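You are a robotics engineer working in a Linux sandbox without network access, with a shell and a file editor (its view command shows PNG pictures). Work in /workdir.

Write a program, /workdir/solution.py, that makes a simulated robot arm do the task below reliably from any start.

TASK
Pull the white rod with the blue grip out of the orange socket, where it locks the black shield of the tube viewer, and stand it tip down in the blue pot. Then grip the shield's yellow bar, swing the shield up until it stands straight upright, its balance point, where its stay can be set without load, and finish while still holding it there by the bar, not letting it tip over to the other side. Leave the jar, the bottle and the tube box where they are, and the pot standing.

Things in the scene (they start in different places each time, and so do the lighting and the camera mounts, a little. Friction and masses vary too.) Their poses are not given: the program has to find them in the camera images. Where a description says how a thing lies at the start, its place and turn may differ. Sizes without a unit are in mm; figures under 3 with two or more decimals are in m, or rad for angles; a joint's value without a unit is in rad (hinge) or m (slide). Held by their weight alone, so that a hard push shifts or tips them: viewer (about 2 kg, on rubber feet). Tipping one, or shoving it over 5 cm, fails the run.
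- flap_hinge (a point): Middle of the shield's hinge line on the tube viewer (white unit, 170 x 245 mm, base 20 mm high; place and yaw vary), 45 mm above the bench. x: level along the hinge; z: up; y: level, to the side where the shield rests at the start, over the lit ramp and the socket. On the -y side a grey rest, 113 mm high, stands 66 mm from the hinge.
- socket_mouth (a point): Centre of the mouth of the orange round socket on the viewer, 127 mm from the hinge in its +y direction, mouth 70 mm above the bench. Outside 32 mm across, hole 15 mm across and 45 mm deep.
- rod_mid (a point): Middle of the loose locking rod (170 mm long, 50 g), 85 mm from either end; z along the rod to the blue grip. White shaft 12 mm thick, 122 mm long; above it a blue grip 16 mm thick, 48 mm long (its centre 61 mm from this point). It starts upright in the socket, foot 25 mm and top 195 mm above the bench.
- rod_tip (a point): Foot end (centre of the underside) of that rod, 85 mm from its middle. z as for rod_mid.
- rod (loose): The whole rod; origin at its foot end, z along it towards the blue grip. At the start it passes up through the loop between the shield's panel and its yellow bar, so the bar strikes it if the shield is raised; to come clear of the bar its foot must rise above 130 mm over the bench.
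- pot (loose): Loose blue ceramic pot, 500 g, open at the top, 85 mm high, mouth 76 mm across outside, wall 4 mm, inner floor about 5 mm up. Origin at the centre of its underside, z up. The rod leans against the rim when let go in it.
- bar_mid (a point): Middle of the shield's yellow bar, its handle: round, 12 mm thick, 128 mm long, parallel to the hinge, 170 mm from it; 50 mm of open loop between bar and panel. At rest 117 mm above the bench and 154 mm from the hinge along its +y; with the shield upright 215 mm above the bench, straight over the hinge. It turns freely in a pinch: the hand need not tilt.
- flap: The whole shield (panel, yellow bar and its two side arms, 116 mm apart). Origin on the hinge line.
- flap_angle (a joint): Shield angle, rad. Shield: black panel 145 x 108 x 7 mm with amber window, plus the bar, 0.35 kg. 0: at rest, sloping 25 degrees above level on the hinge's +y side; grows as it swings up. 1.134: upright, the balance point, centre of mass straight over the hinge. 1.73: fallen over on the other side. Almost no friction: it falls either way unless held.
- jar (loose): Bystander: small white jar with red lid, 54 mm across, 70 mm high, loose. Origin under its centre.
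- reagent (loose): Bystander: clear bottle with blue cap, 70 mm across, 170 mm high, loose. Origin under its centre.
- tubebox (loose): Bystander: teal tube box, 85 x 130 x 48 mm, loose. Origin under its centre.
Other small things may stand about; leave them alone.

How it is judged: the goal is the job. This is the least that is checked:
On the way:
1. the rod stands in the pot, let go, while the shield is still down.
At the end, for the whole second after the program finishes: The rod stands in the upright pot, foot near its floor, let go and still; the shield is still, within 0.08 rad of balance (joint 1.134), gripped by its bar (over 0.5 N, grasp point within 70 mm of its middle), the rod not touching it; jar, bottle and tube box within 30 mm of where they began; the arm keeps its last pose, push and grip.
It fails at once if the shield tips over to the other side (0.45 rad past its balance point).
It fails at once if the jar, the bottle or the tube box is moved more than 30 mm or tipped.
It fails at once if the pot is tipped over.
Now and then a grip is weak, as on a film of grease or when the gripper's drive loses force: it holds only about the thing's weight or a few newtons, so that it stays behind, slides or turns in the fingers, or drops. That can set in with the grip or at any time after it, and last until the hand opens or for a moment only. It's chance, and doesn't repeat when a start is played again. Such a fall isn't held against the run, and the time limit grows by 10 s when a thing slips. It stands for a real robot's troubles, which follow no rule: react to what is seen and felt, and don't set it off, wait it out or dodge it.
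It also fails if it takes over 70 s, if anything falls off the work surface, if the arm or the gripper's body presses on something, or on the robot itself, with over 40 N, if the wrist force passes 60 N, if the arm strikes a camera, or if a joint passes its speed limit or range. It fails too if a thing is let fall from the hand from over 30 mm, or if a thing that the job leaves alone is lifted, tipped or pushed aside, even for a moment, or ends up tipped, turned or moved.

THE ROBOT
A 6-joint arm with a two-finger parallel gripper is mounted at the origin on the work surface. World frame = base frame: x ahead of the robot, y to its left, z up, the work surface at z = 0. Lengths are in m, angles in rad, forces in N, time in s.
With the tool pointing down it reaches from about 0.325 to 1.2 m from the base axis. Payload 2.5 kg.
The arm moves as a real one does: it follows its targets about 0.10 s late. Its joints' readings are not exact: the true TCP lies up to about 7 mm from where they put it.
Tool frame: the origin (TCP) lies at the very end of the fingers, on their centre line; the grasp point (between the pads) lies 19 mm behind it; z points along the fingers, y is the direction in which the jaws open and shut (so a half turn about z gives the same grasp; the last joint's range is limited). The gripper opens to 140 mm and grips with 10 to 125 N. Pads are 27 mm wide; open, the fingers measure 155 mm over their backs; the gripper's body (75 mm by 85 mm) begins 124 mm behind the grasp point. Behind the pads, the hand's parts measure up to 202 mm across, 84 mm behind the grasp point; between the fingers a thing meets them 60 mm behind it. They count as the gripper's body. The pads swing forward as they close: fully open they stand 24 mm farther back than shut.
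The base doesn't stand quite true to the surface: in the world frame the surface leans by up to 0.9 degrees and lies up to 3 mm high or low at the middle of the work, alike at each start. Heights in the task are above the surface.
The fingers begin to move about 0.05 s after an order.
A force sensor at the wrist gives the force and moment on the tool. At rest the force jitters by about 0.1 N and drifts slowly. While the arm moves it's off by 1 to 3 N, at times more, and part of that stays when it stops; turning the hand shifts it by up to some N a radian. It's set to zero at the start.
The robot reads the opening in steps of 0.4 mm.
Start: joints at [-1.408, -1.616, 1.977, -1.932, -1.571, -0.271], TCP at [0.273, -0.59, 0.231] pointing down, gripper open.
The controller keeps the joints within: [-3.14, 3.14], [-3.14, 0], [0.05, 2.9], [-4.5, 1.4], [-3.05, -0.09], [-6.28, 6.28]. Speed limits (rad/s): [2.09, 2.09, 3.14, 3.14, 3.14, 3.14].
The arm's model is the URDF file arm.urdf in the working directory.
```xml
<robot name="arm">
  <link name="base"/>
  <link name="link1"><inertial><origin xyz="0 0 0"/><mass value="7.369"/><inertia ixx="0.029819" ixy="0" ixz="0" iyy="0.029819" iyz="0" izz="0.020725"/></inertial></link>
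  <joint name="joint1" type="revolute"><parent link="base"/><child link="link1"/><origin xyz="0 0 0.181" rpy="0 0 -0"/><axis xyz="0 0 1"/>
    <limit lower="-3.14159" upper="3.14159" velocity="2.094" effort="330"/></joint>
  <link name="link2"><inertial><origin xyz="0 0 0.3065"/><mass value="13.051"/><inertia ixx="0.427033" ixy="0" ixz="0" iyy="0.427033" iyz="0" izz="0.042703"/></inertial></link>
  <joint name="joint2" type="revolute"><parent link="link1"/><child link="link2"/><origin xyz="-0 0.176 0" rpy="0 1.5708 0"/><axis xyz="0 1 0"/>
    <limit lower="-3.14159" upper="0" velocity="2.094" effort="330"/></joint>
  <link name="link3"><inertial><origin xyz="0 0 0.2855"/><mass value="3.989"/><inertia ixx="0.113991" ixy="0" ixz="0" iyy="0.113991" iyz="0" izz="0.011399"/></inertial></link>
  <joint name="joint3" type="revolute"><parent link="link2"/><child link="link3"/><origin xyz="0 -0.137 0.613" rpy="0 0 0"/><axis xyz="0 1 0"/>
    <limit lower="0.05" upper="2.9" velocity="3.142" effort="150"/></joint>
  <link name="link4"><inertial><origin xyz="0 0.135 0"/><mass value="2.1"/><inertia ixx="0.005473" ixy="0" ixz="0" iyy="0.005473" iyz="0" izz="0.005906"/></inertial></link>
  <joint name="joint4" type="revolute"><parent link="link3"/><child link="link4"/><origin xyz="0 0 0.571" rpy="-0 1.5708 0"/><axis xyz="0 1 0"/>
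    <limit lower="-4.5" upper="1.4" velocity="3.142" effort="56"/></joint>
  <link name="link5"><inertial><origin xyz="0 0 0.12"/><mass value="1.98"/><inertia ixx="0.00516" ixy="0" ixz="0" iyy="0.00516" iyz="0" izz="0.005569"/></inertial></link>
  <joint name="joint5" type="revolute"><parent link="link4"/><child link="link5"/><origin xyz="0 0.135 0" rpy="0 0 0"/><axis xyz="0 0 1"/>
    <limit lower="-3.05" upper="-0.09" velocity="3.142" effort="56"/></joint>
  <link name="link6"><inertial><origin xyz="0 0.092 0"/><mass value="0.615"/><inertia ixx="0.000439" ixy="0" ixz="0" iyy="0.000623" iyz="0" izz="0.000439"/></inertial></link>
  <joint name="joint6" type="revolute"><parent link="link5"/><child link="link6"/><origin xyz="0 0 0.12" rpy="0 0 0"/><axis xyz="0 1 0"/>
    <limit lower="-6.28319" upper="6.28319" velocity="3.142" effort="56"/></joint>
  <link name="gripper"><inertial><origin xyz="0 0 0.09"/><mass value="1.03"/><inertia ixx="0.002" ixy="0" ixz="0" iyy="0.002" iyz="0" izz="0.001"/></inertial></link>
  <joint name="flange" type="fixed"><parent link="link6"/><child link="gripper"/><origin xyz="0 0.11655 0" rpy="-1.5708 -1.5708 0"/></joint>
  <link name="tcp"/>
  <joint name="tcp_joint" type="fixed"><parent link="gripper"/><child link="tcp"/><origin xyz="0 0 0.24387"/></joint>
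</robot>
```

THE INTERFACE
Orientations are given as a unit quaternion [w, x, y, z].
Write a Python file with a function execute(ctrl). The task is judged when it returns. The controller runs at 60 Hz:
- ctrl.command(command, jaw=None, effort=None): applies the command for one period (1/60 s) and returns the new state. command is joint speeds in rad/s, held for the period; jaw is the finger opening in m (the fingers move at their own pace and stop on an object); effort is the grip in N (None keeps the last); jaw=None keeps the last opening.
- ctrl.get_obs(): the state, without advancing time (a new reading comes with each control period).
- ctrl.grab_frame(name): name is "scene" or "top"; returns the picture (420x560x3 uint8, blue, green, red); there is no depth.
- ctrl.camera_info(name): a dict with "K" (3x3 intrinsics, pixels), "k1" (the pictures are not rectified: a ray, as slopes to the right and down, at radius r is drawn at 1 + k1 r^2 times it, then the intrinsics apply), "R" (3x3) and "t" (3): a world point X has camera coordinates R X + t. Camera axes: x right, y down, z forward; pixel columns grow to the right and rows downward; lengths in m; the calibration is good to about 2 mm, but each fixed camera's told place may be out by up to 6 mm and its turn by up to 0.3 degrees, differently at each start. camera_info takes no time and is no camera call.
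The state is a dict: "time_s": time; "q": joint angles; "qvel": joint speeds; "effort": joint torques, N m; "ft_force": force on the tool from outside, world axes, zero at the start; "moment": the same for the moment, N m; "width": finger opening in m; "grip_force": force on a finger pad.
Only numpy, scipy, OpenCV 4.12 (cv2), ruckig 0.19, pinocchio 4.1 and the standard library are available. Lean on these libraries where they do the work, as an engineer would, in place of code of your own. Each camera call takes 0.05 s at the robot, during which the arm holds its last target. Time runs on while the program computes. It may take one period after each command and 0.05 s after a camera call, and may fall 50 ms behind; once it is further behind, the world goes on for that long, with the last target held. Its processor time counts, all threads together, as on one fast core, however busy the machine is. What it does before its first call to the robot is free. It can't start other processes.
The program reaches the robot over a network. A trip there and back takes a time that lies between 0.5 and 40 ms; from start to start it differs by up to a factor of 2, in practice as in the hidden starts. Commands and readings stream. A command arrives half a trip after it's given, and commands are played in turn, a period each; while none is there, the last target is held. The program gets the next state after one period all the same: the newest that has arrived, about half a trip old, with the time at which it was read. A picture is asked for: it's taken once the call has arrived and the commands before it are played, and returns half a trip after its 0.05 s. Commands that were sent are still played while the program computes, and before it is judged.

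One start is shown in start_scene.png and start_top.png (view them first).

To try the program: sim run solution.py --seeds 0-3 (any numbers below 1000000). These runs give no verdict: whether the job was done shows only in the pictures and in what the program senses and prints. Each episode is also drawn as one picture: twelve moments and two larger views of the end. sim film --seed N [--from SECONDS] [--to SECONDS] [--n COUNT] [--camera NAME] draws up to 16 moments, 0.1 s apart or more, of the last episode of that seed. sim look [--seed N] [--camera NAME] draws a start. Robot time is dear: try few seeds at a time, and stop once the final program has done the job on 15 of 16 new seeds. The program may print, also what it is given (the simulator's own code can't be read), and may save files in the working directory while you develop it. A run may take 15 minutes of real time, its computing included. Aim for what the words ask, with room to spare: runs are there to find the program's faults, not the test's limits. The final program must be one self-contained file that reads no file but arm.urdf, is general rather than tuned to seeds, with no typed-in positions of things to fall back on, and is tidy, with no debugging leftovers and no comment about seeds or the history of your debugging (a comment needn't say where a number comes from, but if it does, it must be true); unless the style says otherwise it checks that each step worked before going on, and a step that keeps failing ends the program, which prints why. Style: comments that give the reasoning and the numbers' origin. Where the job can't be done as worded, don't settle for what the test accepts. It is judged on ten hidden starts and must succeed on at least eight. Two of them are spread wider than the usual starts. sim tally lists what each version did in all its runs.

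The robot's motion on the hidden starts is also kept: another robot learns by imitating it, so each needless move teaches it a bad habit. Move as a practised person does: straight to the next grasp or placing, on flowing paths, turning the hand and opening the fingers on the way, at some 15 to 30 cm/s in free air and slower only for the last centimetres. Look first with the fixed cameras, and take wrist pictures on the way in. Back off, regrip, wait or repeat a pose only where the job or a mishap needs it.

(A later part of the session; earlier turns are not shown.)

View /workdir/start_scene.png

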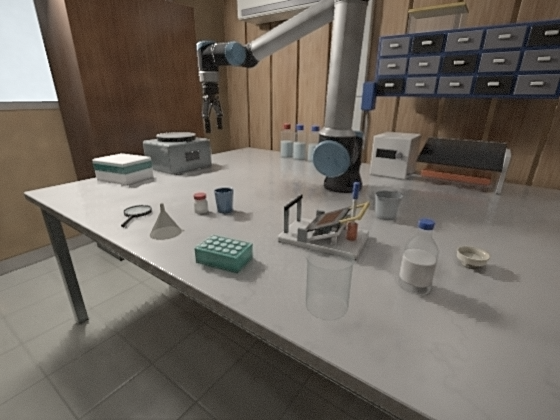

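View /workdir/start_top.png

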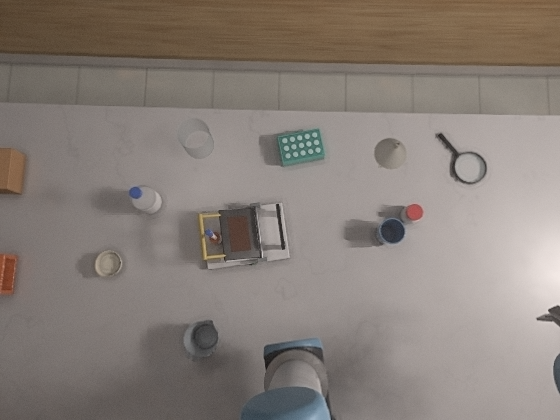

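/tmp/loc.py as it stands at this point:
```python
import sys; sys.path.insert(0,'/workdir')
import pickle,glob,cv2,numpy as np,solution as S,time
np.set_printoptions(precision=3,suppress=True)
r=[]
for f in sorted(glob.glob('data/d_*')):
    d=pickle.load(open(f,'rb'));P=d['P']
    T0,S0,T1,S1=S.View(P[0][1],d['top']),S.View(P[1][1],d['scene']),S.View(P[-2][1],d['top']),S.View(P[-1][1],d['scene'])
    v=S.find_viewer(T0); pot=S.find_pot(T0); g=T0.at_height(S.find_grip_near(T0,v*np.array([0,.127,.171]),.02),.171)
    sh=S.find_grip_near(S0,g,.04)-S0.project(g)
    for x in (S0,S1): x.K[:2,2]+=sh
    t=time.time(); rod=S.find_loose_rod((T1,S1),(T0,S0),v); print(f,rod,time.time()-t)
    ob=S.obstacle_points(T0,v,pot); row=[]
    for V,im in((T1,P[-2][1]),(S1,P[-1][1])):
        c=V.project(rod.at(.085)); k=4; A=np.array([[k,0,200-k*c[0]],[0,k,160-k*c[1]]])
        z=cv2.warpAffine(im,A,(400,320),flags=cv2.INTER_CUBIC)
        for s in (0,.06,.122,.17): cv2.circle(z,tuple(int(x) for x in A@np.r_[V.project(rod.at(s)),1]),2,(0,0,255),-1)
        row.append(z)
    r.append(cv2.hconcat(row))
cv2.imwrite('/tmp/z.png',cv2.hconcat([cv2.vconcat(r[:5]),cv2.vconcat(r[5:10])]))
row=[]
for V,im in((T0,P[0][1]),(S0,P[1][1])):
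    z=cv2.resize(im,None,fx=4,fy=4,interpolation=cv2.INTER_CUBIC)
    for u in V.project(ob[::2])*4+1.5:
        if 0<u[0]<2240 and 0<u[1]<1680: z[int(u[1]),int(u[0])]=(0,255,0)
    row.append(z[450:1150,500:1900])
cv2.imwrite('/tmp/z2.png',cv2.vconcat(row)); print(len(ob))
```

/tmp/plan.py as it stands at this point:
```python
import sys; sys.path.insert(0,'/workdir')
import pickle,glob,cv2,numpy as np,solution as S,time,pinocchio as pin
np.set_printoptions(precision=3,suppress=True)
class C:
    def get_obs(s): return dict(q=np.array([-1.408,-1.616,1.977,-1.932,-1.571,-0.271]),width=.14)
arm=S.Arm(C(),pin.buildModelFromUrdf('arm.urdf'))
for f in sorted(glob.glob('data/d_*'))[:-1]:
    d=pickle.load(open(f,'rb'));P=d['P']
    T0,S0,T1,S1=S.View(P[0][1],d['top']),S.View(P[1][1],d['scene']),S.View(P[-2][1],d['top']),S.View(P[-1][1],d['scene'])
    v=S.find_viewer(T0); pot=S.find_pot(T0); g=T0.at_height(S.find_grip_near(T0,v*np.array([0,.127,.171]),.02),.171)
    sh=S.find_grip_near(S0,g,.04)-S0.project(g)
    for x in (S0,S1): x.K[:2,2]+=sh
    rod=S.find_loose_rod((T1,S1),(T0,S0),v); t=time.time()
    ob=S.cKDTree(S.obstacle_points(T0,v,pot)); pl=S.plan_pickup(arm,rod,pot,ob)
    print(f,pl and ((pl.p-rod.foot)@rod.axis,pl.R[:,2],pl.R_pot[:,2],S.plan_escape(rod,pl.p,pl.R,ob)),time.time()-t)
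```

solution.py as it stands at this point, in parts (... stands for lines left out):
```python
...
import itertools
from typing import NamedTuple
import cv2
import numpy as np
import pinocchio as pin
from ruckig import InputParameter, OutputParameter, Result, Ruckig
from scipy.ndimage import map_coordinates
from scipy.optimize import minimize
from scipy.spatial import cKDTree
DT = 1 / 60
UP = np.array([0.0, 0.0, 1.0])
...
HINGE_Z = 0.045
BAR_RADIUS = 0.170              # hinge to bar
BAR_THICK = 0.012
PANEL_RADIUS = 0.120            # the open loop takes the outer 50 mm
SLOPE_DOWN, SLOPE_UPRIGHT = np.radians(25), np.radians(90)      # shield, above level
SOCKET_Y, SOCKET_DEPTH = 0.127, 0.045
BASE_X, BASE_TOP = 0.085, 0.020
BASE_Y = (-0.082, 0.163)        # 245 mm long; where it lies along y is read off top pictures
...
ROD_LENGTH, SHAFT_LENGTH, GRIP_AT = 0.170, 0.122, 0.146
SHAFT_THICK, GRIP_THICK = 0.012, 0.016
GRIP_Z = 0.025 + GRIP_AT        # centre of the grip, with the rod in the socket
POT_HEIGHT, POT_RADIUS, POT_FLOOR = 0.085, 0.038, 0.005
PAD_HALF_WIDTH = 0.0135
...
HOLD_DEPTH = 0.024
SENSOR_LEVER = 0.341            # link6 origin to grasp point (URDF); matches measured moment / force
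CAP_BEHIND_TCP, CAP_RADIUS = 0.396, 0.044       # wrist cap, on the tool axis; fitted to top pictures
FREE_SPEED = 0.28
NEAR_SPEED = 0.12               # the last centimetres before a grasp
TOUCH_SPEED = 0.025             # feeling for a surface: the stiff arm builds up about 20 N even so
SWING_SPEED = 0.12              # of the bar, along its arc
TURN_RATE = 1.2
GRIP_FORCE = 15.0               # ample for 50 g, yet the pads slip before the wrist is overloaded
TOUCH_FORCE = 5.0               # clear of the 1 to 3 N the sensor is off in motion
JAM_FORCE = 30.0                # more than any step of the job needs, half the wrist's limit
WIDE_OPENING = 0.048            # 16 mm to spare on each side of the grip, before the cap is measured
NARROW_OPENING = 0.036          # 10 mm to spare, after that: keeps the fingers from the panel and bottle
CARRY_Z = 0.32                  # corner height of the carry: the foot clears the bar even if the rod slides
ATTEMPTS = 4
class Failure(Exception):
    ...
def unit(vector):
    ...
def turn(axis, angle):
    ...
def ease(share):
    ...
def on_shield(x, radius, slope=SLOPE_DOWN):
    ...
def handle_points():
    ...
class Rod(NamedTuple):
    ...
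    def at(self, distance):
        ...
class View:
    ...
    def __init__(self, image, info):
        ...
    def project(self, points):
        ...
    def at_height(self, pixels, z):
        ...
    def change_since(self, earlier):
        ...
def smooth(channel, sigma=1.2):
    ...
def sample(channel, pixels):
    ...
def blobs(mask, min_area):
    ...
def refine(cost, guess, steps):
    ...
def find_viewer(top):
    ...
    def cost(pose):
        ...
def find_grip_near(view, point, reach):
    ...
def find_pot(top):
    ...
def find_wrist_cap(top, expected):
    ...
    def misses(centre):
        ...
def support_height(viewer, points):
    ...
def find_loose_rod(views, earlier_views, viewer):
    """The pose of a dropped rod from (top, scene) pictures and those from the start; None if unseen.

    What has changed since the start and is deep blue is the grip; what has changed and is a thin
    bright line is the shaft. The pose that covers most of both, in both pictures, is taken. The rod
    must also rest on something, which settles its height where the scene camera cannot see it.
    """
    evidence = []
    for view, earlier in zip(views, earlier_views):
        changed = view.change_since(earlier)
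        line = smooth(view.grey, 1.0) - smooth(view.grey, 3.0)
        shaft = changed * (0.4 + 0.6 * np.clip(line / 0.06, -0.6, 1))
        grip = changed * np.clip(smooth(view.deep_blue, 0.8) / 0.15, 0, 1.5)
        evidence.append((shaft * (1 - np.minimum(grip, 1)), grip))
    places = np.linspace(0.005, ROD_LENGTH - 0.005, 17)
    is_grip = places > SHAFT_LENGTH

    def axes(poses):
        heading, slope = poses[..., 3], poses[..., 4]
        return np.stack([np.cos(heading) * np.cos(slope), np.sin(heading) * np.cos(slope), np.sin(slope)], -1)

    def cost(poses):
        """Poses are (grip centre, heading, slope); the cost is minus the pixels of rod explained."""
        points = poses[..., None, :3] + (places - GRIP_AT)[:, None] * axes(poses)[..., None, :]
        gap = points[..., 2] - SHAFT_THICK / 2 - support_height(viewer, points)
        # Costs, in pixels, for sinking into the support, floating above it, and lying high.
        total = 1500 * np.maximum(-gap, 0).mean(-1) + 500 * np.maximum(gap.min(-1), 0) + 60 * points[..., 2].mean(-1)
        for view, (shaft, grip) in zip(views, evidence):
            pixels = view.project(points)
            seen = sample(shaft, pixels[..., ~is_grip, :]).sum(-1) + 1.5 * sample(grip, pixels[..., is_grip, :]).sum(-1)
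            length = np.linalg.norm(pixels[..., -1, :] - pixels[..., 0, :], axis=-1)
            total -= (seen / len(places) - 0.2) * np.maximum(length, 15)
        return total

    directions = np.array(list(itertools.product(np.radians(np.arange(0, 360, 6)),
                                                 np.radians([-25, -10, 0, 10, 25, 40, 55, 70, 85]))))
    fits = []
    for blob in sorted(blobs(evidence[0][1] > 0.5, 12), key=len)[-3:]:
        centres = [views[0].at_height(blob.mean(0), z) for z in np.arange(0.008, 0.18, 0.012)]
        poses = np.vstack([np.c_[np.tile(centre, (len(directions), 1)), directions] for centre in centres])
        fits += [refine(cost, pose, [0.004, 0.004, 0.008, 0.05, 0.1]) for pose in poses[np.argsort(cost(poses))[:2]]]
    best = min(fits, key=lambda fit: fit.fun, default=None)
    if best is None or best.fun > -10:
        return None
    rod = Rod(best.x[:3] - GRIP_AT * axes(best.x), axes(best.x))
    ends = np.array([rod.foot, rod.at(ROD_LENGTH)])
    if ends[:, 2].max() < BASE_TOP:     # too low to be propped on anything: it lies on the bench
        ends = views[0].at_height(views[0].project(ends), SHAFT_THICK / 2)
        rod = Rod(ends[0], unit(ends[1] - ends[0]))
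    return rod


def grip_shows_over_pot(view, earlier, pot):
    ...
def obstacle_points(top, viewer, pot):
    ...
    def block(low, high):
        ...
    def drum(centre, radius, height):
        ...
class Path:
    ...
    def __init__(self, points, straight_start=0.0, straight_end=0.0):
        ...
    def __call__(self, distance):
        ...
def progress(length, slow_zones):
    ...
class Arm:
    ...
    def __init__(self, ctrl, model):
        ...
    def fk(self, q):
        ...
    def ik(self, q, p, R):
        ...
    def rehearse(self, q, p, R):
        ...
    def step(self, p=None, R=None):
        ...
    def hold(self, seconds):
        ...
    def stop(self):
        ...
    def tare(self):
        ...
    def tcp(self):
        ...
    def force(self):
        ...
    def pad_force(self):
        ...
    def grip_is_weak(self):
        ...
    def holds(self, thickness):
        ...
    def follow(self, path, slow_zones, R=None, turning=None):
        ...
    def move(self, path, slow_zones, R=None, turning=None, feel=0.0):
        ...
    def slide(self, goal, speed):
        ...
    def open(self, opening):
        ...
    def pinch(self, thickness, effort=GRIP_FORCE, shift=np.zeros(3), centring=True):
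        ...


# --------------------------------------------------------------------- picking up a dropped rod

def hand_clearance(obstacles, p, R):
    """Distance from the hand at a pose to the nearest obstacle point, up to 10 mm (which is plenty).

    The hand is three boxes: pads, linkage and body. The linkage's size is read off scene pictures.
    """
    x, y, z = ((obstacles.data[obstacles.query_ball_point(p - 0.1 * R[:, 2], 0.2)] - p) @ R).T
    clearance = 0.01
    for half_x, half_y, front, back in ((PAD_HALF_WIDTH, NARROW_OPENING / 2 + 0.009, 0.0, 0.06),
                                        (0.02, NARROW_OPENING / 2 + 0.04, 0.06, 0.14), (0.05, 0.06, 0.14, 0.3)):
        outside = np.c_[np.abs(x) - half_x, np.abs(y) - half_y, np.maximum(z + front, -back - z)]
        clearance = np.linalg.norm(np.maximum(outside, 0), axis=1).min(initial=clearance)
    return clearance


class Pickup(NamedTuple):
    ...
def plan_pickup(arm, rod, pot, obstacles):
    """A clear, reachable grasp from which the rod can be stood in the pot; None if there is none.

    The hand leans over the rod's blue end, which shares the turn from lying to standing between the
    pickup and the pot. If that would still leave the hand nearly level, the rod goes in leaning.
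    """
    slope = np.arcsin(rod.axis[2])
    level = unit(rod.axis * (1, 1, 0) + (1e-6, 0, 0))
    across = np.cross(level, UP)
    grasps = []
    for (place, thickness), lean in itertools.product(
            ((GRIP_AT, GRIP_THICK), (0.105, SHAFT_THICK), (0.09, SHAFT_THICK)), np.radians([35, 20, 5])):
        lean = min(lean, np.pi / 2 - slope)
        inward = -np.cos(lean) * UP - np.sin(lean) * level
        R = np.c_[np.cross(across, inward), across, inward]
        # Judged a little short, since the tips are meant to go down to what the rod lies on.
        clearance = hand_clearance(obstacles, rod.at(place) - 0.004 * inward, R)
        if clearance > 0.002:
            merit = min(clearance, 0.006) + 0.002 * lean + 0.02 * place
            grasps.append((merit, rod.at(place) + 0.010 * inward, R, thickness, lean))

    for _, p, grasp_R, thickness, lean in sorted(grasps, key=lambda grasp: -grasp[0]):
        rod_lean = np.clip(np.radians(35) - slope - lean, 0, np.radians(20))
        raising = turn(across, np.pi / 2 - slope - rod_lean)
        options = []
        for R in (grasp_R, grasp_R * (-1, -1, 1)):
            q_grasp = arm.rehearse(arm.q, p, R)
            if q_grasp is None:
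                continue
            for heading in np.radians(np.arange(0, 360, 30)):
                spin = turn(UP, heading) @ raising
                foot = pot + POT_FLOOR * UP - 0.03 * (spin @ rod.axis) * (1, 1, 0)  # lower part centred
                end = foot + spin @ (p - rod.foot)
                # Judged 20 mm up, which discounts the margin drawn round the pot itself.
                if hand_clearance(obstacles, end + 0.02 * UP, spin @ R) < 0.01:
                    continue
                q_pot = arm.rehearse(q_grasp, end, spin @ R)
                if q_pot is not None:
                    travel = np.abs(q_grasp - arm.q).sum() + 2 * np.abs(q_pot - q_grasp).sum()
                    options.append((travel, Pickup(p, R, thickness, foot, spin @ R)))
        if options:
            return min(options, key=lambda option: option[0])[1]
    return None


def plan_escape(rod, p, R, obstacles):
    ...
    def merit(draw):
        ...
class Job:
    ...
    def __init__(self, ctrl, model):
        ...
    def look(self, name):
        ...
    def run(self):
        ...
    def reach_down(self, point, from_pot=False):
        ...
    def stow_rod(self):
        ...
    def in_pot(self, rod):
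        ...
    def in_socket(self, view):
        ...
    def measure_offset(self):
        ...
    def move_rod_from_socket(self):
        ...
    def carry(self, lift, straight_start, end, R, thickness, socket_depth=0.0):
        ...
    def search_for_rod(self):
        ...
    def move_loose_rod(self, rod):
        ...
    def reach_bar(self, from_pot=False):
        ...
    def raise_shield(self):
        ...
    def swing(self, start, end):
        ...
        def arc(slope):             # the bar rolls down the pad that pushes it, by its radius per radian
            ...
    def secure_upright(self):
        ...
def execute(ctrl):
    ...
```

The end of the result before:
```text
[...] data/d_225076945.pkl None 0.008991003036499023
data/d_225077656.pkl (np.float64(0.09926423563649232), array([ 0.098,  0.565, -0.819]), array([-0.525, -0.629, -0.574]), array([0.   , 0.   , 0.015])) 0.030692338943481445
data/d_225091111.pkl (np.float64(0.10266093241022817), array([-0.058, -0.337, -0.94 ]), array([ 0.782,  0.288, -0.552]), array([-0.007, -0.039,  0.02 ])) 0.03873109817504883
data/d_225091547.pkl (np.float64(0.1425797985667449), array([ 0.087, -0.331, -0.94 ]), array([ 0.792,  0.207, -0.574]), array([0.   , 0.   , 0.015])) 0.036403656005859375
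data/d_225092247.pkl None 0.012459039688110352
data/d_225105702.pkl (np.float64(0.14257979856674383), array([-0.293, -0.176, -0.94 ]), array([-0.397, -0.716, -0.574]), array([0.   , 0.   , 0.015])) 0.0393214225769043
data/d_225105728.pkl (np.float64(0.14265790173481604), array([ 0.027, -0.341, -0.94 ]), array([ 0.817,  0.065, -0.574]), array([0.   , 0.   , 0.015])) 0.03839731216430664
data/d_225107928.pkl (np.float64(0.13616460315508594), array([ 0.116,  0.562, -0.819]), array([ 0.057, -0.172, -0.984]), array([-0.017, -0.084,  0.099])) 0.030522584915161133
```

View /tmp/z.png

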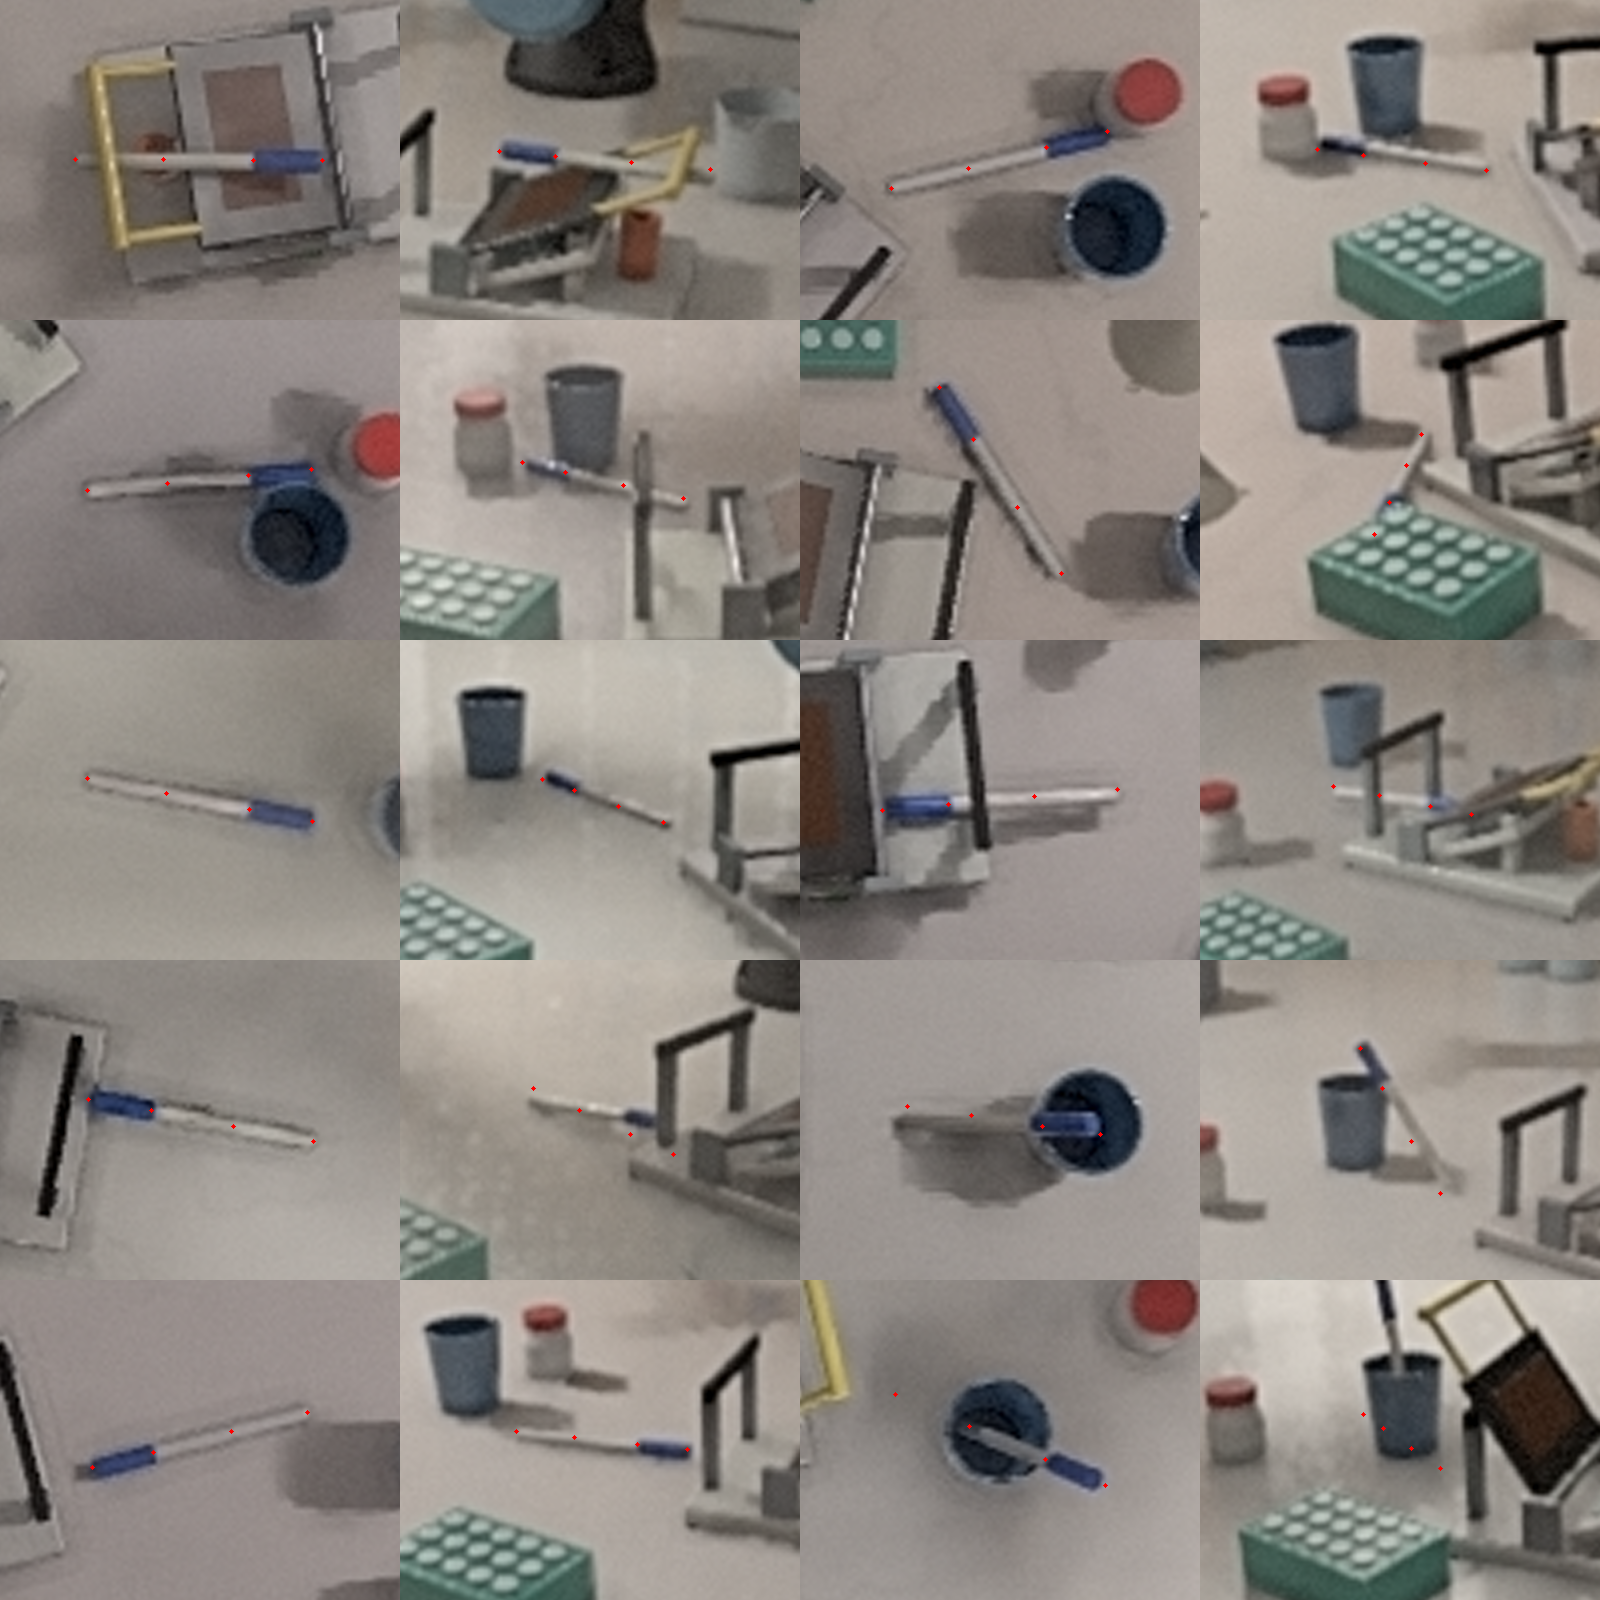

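```bash
cd /workdir; cat > /tmp/ed.py <<'E'
s=open('/workdir/solution.py').read()
def rep(a,b):
    global s
    assert s.count(a)==1,a
    s=s.replace(a,b)
def between(a,b,new):
    global s
    i=s.index(a); j=s.index(b,i) if b else len(s); s=s[:i]+new+s[j:]
def save(): open('/workdir/solution.py','w').write(s)
E
python3 - <<'E'
exec(open('/tmp/ed.py').read())
between("            seen = sample(shaft","        return total",'''            length = np.linalg.norm(pixels[..., ~is_grip, :][..., -1, :] - pixels[..., 0, :], axis=-1)
            total -= (sample(shaft, pixels[..., ~is_grip, :]).mean(-1) - 0.25) * length
            total -= 25 * sample(grip, pixels[..., is_grip, :]).mean(-1)    # the surer sign, however short
''')
rep("smooth(view.deep_blue, 0.8) / 0.15, 0, 1.5)","smooth(view.deep_blue, 0.8) / 0.12, 0, 1.2)")
between("        centres = [views[0]","    best = min(fits",'''        guesses = []                # the best direction for each height of the grip
        for z in np.arange(0.008, 0.18, 0.01):
            poses = np.c_[np.tile(views[0].at_height(blob.mean(0), z), (len(directions), 1)), directions]
            guesses.append(poses[np.argmin(cost(poses))])
        fits += [refine(cost, pose, [0.004, 0.004, 0.008, 0.05, 0.1]) for pose in sorted(guesses, key=cost)[:3]]
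''')
rep("[-25, -10, 0, 10, 25, 40, 55, 70, 85]","[-25, -15, -7, 0, 7, 15, 25, 35, 45, 55, 70, 85]")
rep("best.fun > -10","best.fun > -20")
between("    for half_x, half_y, front, back in","        outside = np.c_[np.abs(x)",'''    inner = NARROW_OPENING / 2
    for half_x, half_y, front, back in ((PAD_HALF_WIDTH, inner + 0.009, 0.0, 0.06), (0.016, inner + 0.033, 0.06, 0.1),
                                        (0.02, inner + 0.046, 0.1, 0.14), (0.05, 0.06, 0.14, 0.3)):
''')
rep("The hand is three boxes: pads, linkage and body.","The hand is a stack of boxes: pads, linkage, body.")
rep("np.radians([35, 20, 5])","np.radians([35, 20, 10, 0])")
save()
E
python3 /tmp/loc.py; python3 /tmp/plan.py
```

View /tmp/z.png

```text
data/d_225076234.pkl Rod(foot=array([0.501, 0.319, 0.107]), axis=array([ 0.01 , -0.995, -0.1  ])) 0.16358447074890137
data/d_225076945.pkl Rod(foot=array([ 0.569, -0.003,  0.006]), axis=array([ 0.127, -0.992,  0.   ])) 0.16891098022460938
data/d_225077656.pkl Rod(foot=array([ 0.437, -0.025,  0.006]), axis=array([-0.198, -0.98 ,  0.   ])) 0.1934196949005127
data/d_225091111.pkl Rod(foot=array([ 0.486, -0.067,  0.018]), axis=array([0.168, 0.981, 0.094])) 0.1914370059967041
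data/d_225091547.pkl Rod(foot=array([ 0.588, -0.187,  0.006]), axis=array([-0.255,  0.967,  0.   ])) 0.18452143669128418
data/d_225092247.pkl Rod(foot=array([ 0.586, -0.07 ,  0.006]), axis=array([ 0.209, -0.978,  0.   ])) 0.18073797225952148
data/d_225105702.pkl Rod(foot=array([ 0.635, -0.153,  0.003]), axis=array([0.838, 0.532, 0.119])) 0.39598584175109863
data/d_225105728.pkl Rod(foot=array([ 0.476, -0.254,  0.022]), axis=array([-0.066,  0.997,  0.044])) 0.17005467414855957
data/d_225107928.pkl Rod(foot=array([ 0.486, -0.105, -0.005]), axis=array([-0.144, -0.682,  0.717])) 0.18185019493103027
data/d_225112614.pkl Rod(foot=array([ 0.557, -0.125,  0.002]), axis=array([-0.299, -0.39 ,  0.871])) 0.42596888542175293
7095
data/d_225076234.pkl (np.float64(0.14111359259718487), array([-0.006,  0.574, -0.819]), array([-0.402, -0.713, -0.574]), array([ 0.   , -0.04 ,  0.011])) 0.043341636657714844
data/d_225076945.pkl None 0.011362552642822266
data/d_225077656.pkl (np.float64(0.14426351822333155), array([ 0.034,  0.17 , -0.985]), array([-0.172, -0.849, -0.5  ]), array([0.   , 0.   , 0.015])) 0.02943730354309082
data/d_225091111.pkl (np.float64(0.14506010111267972), array([-0., -0., -1.]), array([ 0.848,  0.313, -0.429]), array([-0.007, -0.039,  0.011])) 0.04054880142211914
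data/d_225091547.pkl (np.float64(0.1425797985667449), array([ 0.087, -0.331, -0.94 ]), array([ 0.792,  0.209, -0.574]), array([0.   , 0.   , 0.015])) 0.04102802276611328
data/d_225092247.pkl None 0.011230230331420898
data/d_225105702.pkl (np.float64(0.13932746306204113), array([-0.484, -0.307, -0.819]), array([-0.744, -0.031, -0.667]), array([0.   , 0.   , 0.015])) 0.0428624153137207
data/d_225105728.pkl (np.float64(0.14217075034115692), array([ 0.023, -0.341, -0.94 ]), array([-0.362, -0.735, -0.574]), array([0.   , 0.   , 0.015])) 0.04352140426635742
data/d_225107928.pkl (np.float64(0.1361274237290798), array([ 0.118,  0.561, -0.819]), array([ 0.049, -0.151, -0.987]), array([-0.017, -0.082,  0.101])) 0.03032088279724121
```

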